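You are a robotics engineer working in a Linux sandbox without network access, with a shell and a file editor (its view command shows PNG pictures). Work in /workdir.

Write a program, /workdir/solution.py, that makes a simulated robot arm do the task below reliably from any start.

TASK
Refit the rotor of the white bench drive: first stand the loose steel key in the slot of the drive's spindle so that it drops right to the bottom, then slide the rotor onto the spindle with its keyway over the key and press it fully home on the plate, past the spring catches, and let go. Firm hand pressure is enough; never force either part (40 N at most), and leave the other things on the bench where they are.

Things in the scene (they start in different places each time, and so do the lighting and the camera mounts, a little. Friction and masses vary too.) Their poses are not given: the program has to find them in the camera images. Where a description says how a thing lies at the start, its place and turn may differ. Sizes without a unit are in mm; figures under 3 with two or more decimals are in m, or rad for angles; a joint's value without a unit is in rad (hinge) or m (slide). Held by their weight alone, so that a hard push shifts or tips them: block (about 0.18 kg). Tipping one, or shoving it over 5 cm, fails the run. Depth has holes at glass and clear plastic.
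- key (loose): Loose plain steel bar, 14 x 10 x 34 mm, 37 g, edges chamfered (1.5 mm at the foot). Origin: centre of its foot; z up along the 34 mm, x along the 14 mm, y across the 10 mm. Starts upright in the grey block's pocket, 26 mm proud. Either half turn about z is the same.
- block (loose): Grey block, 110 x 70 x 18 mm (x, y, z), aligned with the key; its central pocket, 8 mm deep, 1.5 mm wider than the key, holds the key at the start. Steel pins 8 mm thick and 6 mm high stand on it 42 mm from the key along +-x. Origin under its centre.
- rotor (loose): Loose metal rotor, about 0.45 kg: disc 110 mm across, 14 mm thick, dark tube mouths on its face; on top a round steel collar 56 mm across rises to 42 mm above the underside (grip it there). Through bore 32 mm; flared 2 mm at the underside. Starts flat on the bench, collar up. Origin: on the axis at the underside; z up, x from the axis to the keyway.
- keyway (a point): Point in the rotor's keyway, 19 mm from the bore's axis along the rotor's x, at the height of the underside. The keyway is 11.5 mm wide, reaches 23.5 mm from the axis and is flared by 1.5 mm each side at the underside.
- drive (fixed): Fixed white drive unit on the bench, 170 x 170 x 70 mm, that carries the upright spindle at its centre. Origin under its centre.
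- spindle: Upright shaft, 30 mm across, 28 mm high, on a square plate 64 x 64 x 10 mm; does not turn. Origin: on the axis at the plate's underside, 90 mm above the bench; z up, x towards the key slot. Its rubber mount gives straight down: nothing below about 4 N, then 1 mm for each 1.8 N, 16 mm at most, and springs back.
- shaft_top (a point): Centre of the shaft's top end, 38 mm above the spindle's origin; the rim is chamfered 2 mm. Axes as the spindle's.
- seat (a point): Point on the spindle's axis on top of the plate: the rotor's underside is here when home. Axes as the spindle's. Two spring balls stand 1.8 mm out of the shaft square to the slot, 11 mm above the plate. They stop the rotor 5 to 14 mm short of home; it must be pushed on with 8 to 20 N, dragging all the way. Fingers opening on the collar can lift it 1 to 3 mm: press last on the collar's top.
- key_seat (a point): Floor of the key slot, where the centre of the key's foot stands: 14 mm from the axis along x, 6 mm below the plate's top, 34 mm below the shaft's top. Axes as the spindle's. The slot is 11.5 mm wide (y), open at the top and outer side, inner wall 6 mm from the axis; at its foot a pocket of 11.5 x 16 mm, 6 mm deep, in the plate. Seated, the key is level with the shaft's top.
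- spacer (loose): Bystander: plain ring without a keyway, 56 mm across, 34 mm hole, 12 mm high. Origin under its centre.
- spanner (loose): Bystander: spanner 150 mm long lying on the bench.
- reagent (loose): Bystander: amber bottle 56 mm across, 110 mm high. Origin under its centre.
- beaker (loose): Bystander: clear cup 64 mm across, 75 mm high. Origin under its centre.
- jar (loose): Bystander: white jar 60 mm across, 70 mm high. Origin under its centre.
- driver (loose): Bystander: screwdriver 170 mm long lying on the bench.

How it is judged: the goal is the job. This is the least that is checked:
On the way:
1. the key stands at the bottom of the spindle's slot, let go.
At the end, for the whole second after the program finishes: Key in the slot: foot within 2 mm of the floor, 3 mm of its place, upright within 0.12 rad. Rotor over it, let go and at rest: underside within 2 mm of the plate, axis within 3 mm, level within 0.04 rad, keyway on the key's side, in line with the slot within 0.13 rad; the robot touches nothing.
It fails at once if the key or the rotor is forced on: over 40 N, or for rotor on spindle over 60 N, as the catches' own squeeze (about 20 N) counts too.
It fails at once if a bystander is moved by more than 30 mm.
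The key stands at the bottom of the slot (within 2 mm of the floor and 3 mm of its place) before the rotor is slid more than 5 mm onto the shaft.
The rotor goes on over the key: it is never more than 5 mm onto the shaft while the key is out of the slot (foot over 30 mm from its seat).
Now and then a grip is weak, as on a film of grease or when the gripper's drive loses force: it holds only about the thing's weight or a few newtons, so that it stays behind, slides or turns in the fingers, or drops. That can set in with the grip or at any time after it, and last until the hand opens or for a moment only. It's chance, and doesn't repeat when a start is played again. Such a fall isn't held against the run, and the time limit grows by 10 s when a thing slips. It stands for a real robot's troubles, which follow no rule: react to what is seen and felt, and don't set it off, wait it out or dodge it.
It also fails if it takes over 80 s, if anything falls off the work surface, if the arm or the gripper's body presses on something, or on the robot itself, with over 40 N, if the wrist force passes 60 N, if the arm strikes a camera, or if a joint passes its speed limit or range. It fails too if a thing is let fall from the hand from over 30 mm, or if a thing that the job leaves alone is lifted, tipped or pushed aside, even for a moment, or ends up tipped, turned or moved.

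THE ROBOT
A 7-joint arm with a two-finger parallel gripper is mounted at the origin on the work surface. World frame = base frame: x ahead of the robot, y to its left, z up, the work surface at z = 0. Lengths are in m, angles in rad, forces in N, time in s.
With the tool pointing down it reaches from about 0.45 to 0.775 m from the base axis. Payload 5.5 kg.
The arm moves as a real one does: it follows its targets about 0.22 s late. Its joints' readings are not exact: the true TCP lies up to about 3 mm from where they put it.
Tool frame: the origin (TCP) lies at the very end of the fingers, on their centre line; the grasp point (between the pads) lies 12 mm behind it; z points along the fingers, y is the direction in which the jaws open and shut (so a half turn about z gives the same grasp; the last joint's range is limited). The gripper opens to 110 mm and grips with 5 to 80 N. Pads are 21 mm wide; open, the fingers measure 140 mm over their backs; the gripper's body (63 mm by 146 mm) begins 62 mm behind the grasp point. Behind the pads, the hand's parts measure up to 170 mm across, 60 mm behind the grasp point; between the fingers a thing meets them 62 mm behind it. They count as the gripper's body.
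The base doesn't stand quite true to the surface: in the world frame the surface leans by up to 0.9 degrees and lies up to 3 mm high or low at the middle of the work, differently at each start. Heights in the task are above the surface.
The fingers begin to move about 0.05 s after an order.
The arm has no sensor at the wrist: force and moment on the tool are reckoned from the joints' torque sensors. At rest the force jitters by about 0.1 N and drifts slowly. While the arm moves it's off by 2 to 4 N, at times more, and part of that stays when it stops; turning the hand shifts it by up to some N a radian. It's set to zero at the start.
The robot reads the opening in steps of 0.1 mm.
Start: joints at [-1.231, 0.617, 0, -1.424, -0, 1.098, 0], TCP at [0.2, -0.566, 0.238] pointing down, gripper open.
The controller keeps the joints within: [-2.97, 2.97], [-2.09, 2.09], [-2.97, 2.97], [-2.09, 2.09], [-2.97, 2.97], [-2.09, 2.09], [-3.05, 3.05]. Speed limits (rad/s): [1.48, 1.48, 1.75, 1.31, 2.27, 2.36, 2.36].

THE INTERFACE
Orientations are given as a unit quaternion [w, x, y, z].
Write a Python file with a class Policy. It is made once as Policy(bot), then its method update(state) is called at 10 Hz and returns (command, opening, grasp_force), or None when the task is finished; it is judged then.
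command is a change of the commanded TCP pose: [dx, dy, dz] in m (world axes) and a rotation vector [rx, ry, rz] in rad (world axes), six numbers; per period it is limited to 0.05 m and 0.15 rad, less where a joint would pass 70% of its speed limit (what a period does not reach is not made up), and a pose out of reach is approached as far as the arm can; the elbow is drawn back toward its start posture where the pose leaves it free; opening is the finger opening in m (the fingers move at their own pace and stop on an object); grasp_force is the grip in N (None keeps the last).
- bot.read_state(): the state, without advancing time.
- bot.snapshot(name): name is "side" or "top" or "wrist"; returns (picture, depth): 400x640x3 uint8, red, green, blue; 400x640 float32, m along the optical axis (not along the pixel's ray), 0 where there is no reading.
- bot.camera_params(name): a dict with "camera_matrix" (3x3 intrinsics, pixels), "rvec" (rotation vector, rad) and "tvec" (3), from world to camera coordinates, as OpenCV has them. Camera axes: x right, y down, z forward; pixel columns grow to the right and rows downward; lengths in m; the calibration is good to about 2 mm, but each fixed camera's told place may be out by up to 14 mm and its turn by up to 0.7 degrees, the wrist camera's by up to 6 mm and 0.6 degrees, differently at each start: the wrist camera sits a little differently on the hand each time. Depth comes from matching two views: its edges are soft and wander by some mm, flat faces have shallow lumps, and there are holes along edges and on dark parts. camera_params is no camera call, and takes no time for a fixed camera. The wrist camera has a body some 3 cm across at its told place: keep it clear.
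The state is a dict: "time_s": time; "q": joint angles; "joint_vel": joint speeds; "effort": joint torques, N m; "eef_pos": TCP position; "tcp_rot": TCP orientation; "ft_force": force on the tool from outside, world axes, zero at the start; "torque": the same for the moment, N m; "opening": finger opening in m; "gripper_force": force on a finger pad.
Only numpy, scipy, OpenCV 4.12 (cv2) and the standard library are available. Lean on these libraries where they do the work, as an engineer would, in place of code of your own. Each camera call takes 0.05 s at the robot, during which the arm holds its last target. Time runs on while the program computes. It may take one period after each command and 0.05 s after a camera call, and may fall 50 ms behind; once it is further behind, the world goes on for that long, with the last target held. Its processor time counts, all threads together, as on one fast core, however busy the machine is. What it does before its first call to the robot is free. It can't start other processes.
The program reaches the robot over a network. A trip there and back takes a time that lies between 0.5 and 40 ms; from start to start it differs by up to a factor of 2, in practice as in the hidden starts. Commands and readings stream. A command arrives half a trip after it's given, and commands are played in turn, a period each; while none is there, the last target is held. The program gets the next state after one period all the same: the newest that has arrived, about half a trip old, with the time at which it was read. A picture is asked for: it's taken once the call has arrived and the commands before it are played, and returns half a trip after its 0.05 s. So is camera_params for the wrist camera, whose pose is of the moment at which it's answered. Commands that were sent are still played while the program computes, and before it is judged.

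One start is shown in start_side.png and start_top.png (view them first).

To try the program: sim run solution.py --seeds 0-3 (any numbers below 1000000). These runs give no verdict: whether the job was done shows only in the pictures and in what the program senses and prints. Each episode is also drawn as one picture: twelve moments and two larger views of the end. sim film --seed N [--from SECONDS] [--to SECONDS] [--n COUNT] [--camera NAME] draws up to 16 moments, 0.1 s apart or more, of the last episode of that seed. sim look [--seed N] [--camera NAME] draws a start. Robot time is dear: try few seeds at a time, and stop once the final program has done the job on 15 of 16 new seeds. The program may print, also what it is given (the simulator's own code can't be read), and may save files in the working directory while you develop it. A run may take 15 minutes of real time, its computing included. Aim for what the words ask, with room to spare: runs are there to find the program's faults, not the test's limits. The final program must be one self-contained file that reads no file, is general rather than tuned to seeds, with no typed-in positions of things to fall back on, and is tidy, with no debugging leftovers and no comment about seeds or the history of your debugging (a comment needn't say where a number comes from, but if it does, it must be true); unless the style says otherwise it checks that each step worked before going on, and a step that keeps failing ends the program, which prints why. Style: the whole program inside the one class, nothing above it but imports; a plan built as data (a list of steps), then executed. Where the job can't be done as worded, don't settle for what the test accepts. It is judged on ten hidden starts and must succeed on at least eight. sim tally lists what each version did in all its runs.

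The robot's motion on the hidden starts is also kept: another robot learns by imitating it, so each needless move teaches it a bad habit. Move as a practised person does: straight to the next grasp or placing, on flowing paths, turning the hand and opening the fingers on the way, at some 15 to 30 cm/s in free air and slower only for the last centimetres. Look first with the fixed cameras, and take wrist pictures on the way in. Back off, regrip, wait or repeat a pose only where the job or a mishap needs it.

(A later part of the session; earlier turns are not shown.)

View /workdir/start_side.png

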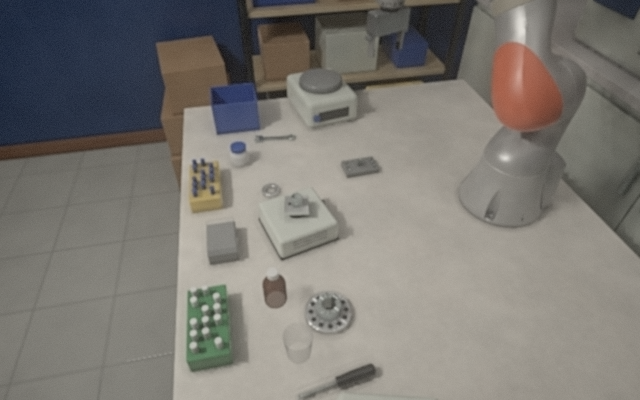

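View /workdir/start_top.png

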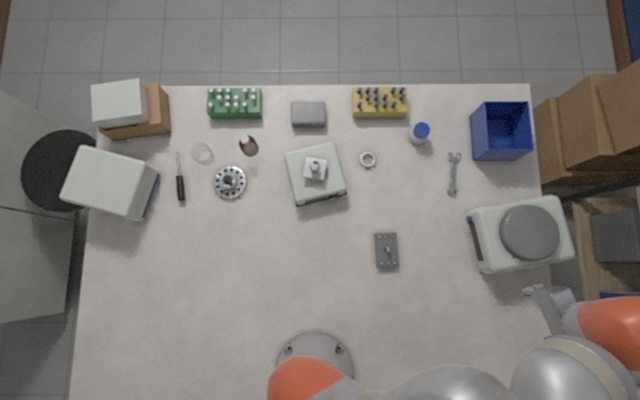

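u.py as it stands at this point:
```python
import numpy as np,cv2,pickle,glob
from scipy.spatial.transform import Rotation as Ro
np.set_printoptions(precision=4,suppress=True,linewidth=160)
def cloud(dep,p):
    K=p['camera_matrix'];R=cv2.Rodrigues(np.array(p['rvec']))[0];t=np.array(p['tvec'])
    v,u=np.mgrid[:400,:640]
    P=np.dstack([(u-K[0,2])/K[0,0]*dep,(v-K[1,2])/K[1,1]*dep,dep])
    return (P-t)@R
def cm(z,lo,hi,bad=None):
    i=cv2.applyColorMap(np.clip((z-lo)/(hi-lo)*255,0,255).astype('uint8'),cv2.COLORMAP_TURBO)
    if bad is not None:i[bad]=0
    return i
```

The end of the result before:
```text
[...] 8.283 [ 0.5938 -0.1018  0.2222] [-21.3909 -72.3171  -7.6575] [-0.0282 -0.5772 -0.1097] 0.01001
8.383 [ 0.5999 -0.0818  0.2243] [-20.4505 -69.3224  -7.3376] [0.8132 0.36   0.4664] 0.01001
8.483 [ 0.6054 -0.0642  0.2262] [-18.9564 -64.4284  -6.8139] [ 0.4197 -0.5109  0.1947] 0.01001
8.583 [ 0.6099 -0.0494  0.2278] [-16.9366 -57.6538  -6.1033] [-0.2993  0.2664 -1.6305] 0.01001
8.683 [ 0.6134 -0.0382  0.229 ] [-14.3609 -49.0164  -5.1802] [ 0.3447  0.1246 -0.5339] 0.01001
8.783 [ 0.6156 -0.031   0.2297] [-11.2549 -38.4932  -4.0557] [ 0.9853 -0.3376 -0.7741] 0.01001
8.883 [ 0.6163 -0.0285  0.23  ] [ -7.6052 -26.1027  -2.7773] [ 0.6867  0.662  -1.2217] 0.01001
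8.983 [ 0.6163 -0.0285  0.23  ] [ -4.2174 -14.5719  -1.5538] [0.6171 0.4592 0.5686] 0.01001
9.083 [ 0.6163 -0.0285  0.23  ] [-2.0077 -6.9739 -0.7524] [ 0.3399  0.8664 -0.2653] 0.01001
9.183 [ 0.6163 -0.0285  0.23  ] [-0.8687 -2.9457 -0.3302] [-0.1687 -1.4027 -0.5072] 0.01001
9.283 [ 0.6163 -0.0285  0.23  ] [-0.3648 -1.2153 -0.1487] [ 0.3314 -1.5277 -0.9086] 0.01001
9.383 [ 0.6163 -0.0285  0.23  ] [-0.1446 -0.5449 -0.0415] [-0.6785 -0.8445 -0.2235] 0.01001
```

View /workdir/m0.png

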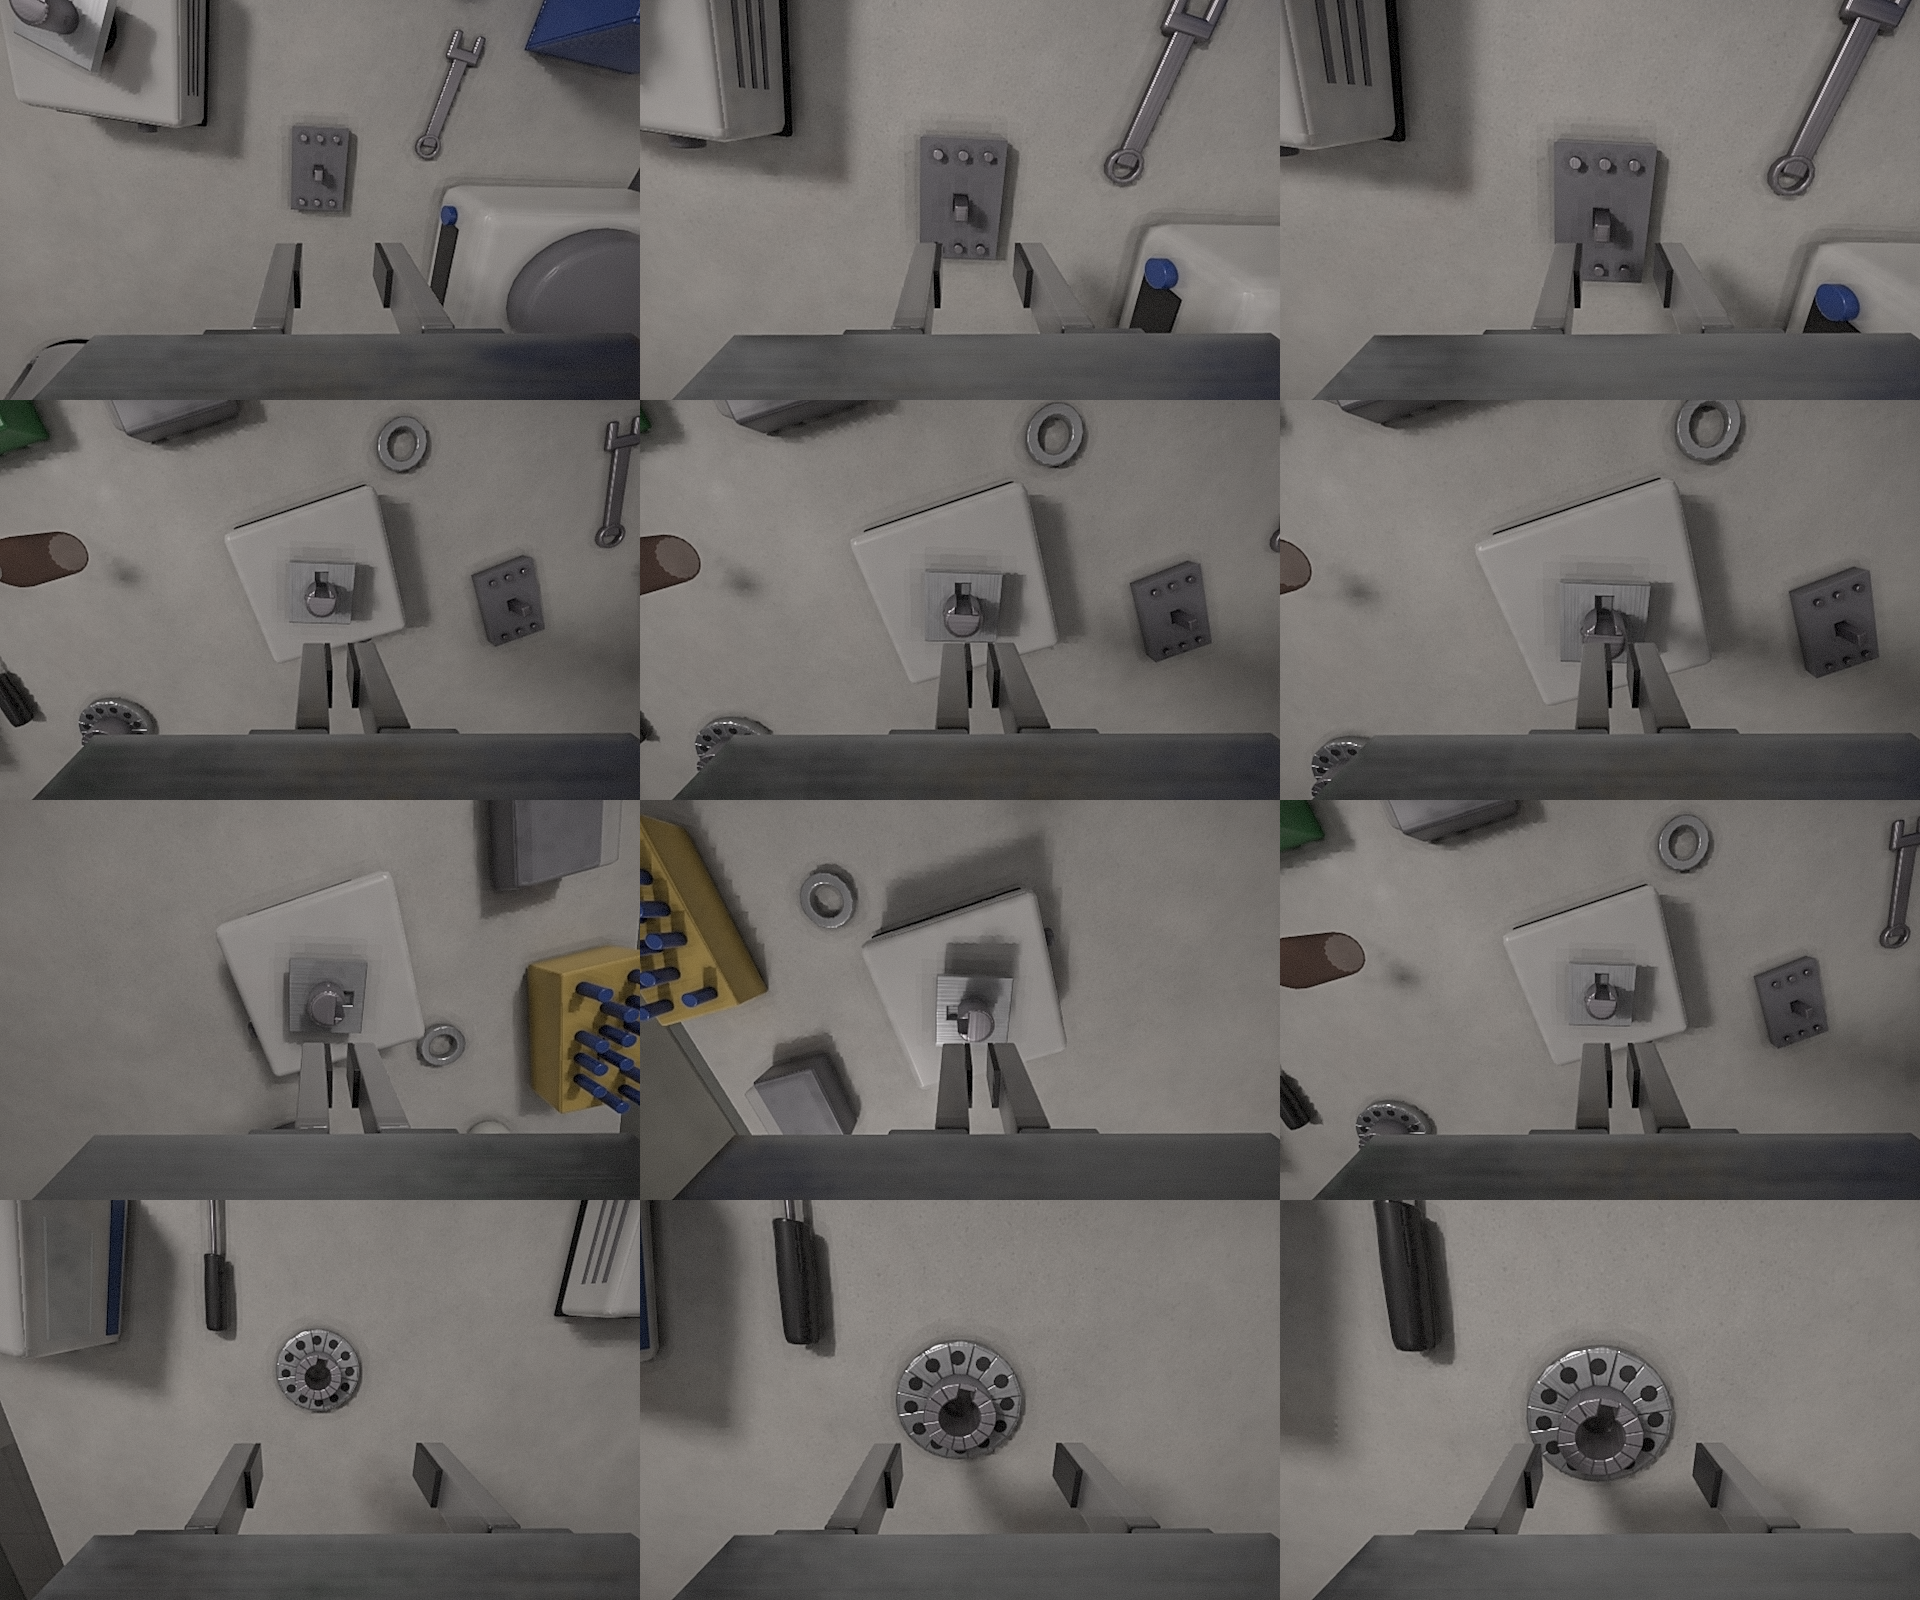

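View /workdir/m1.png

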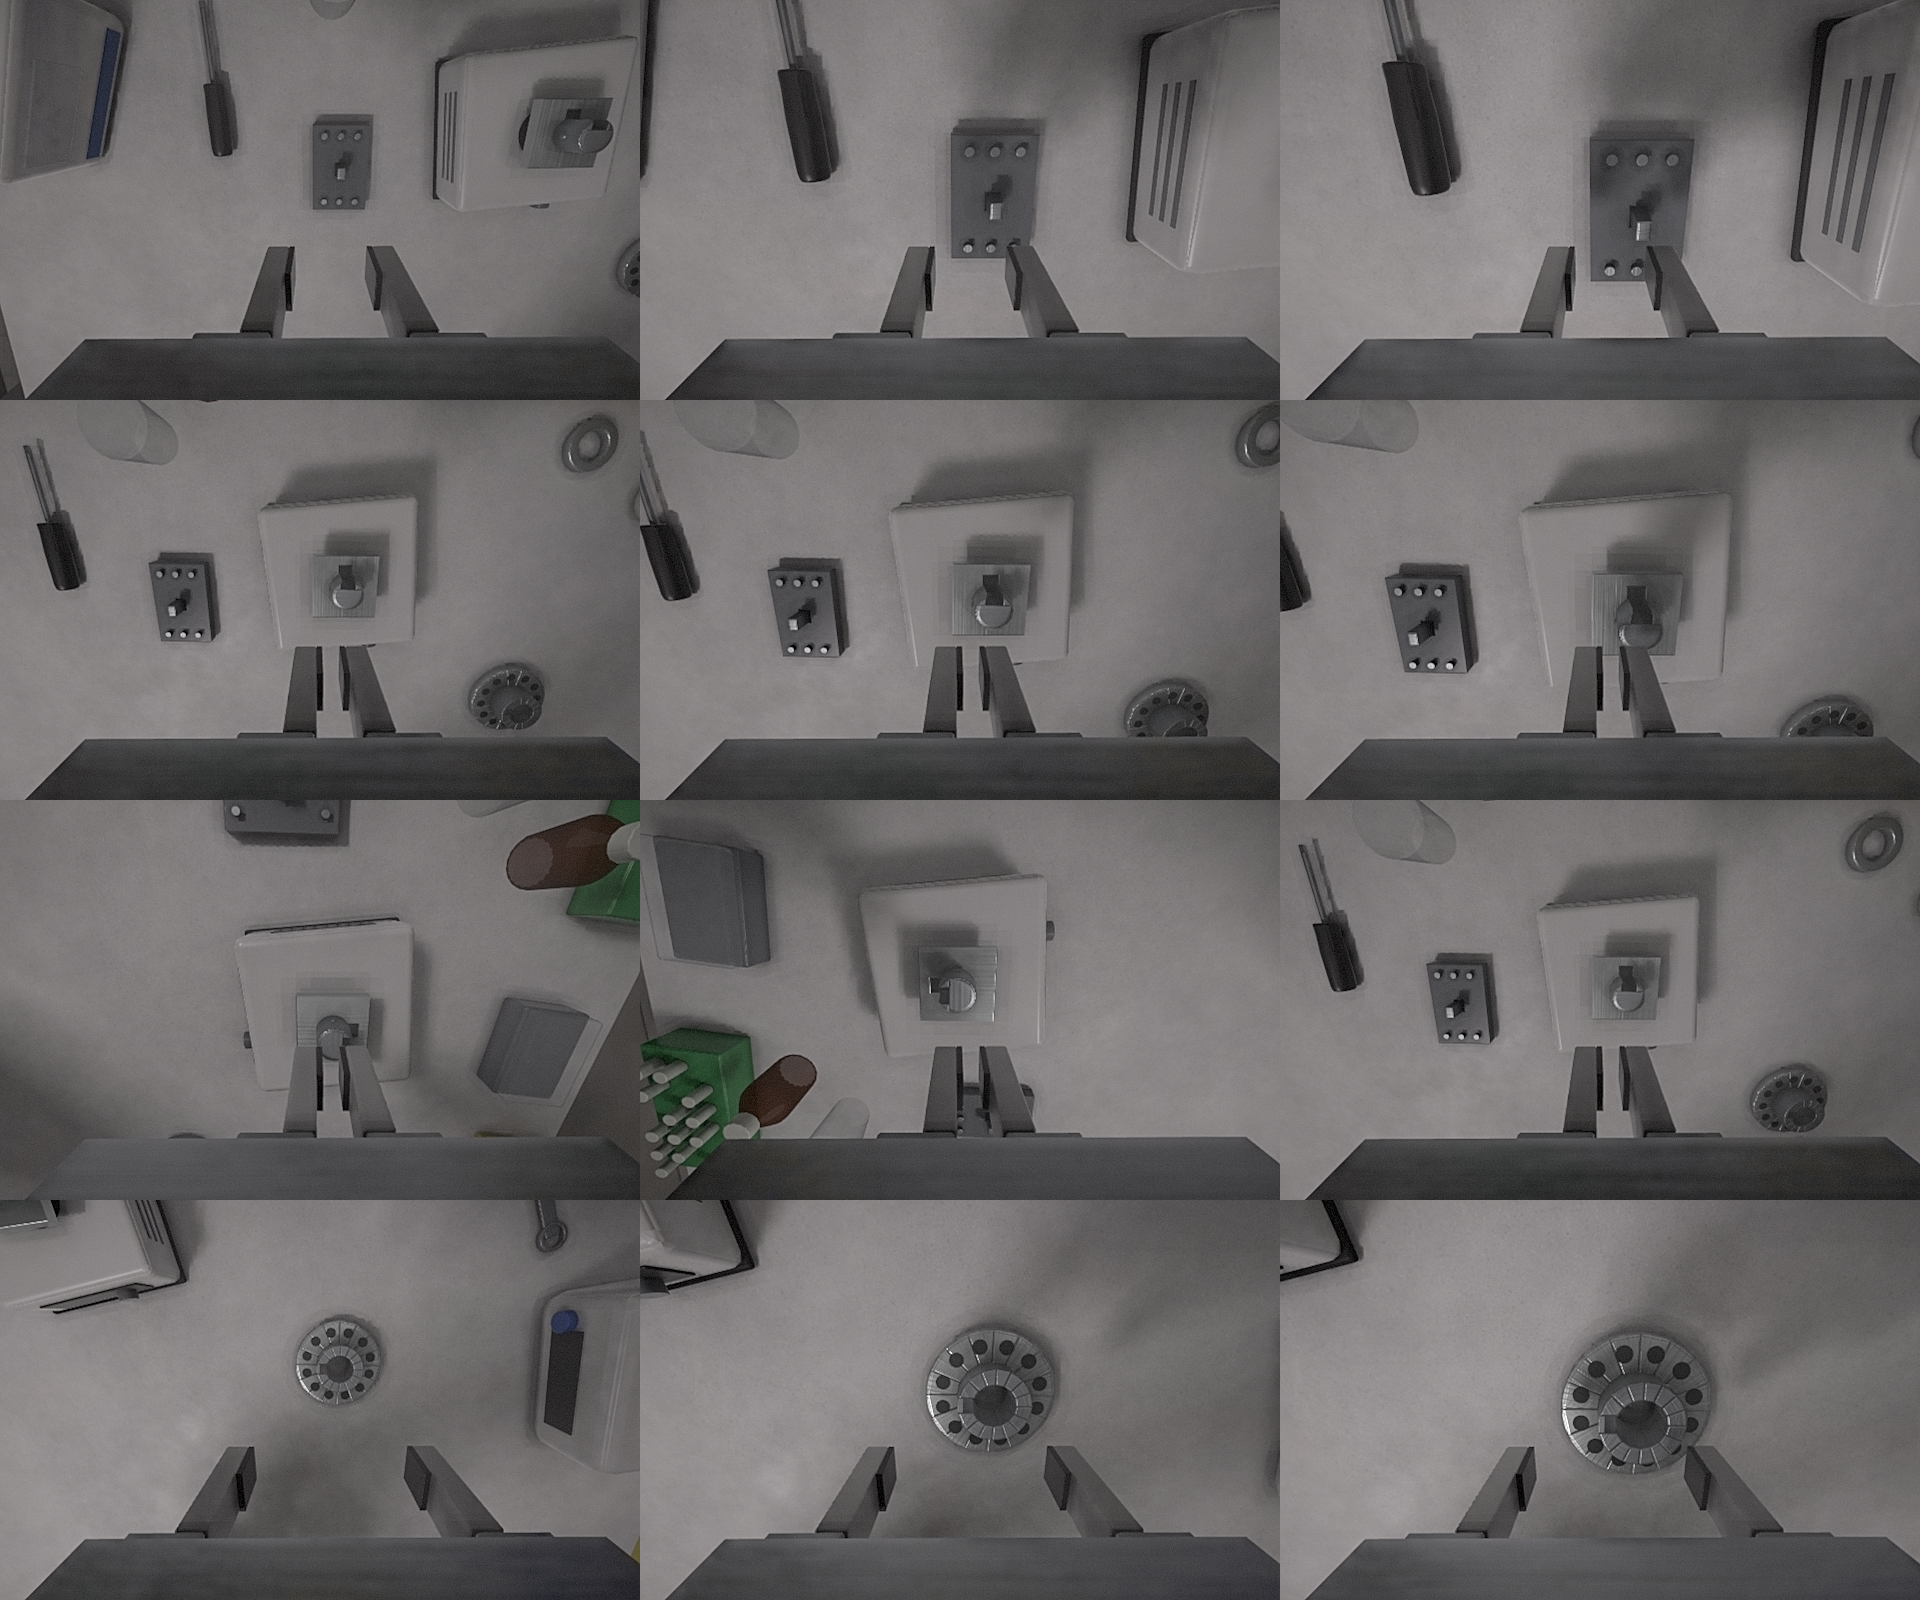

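```bash
cd /workdir; python3 -c "
from u import *
for nm,tags in (('a',['sp60','sp25']),('b',['ro60','bl25'])):
  rows=[]
  for j,f in enumerate(sorted(glob.glob('d/v*.pkl'))):
    o,log,pics=pickle.load(open(f,'rb'))
    D={p['tag']:p for p in pics};r=[]
    for k in tags:
        im,d=D[k]['im'];P=cloud(d,D[k]['p'])
        lo,hi=(.06,.14) if k[0]=='s' else (-.01,.055)
        r+=[cv2.resize(x[130:290,260:420],None,fx=3,fy=3,interpolation=i) for x,i in ((cv2.convertScaleAbs(im[...,::-1],alpha=1.5),cv2.INTER_CUBIC),(cm(P[...,2],lo,hi,d==0),cv2.INTER_NEAREST))]
    rows.append(np.hstack(r))
  cv2.imwrite(f'm{nm}.png',np.vstack(rows))
rows=[]
for j,f in enumerate(sorted(glob.glob('d/v*.pkl'))):
    o,log,pics=pickle.load(open(f,'rb'))
    im,d=pics[0]['im']
    rows+=[cv2.resize(x[230:350,140:560],None,fx=4,fy=4,interpolation=i) for x,i in ((cv2.convertScaleAbs(im[...,::-1],alpha=1.8),cv2.INTER_CUBIC),(cm(d,.08,.17,d==0),cv2.INTER_NEAREST))]
cv2.imwrite('mc.png',np.vstack(rows[:4]))
"
```

View /workdir/ma.png

View /workdir/mb.png

View /workdir/mc.png

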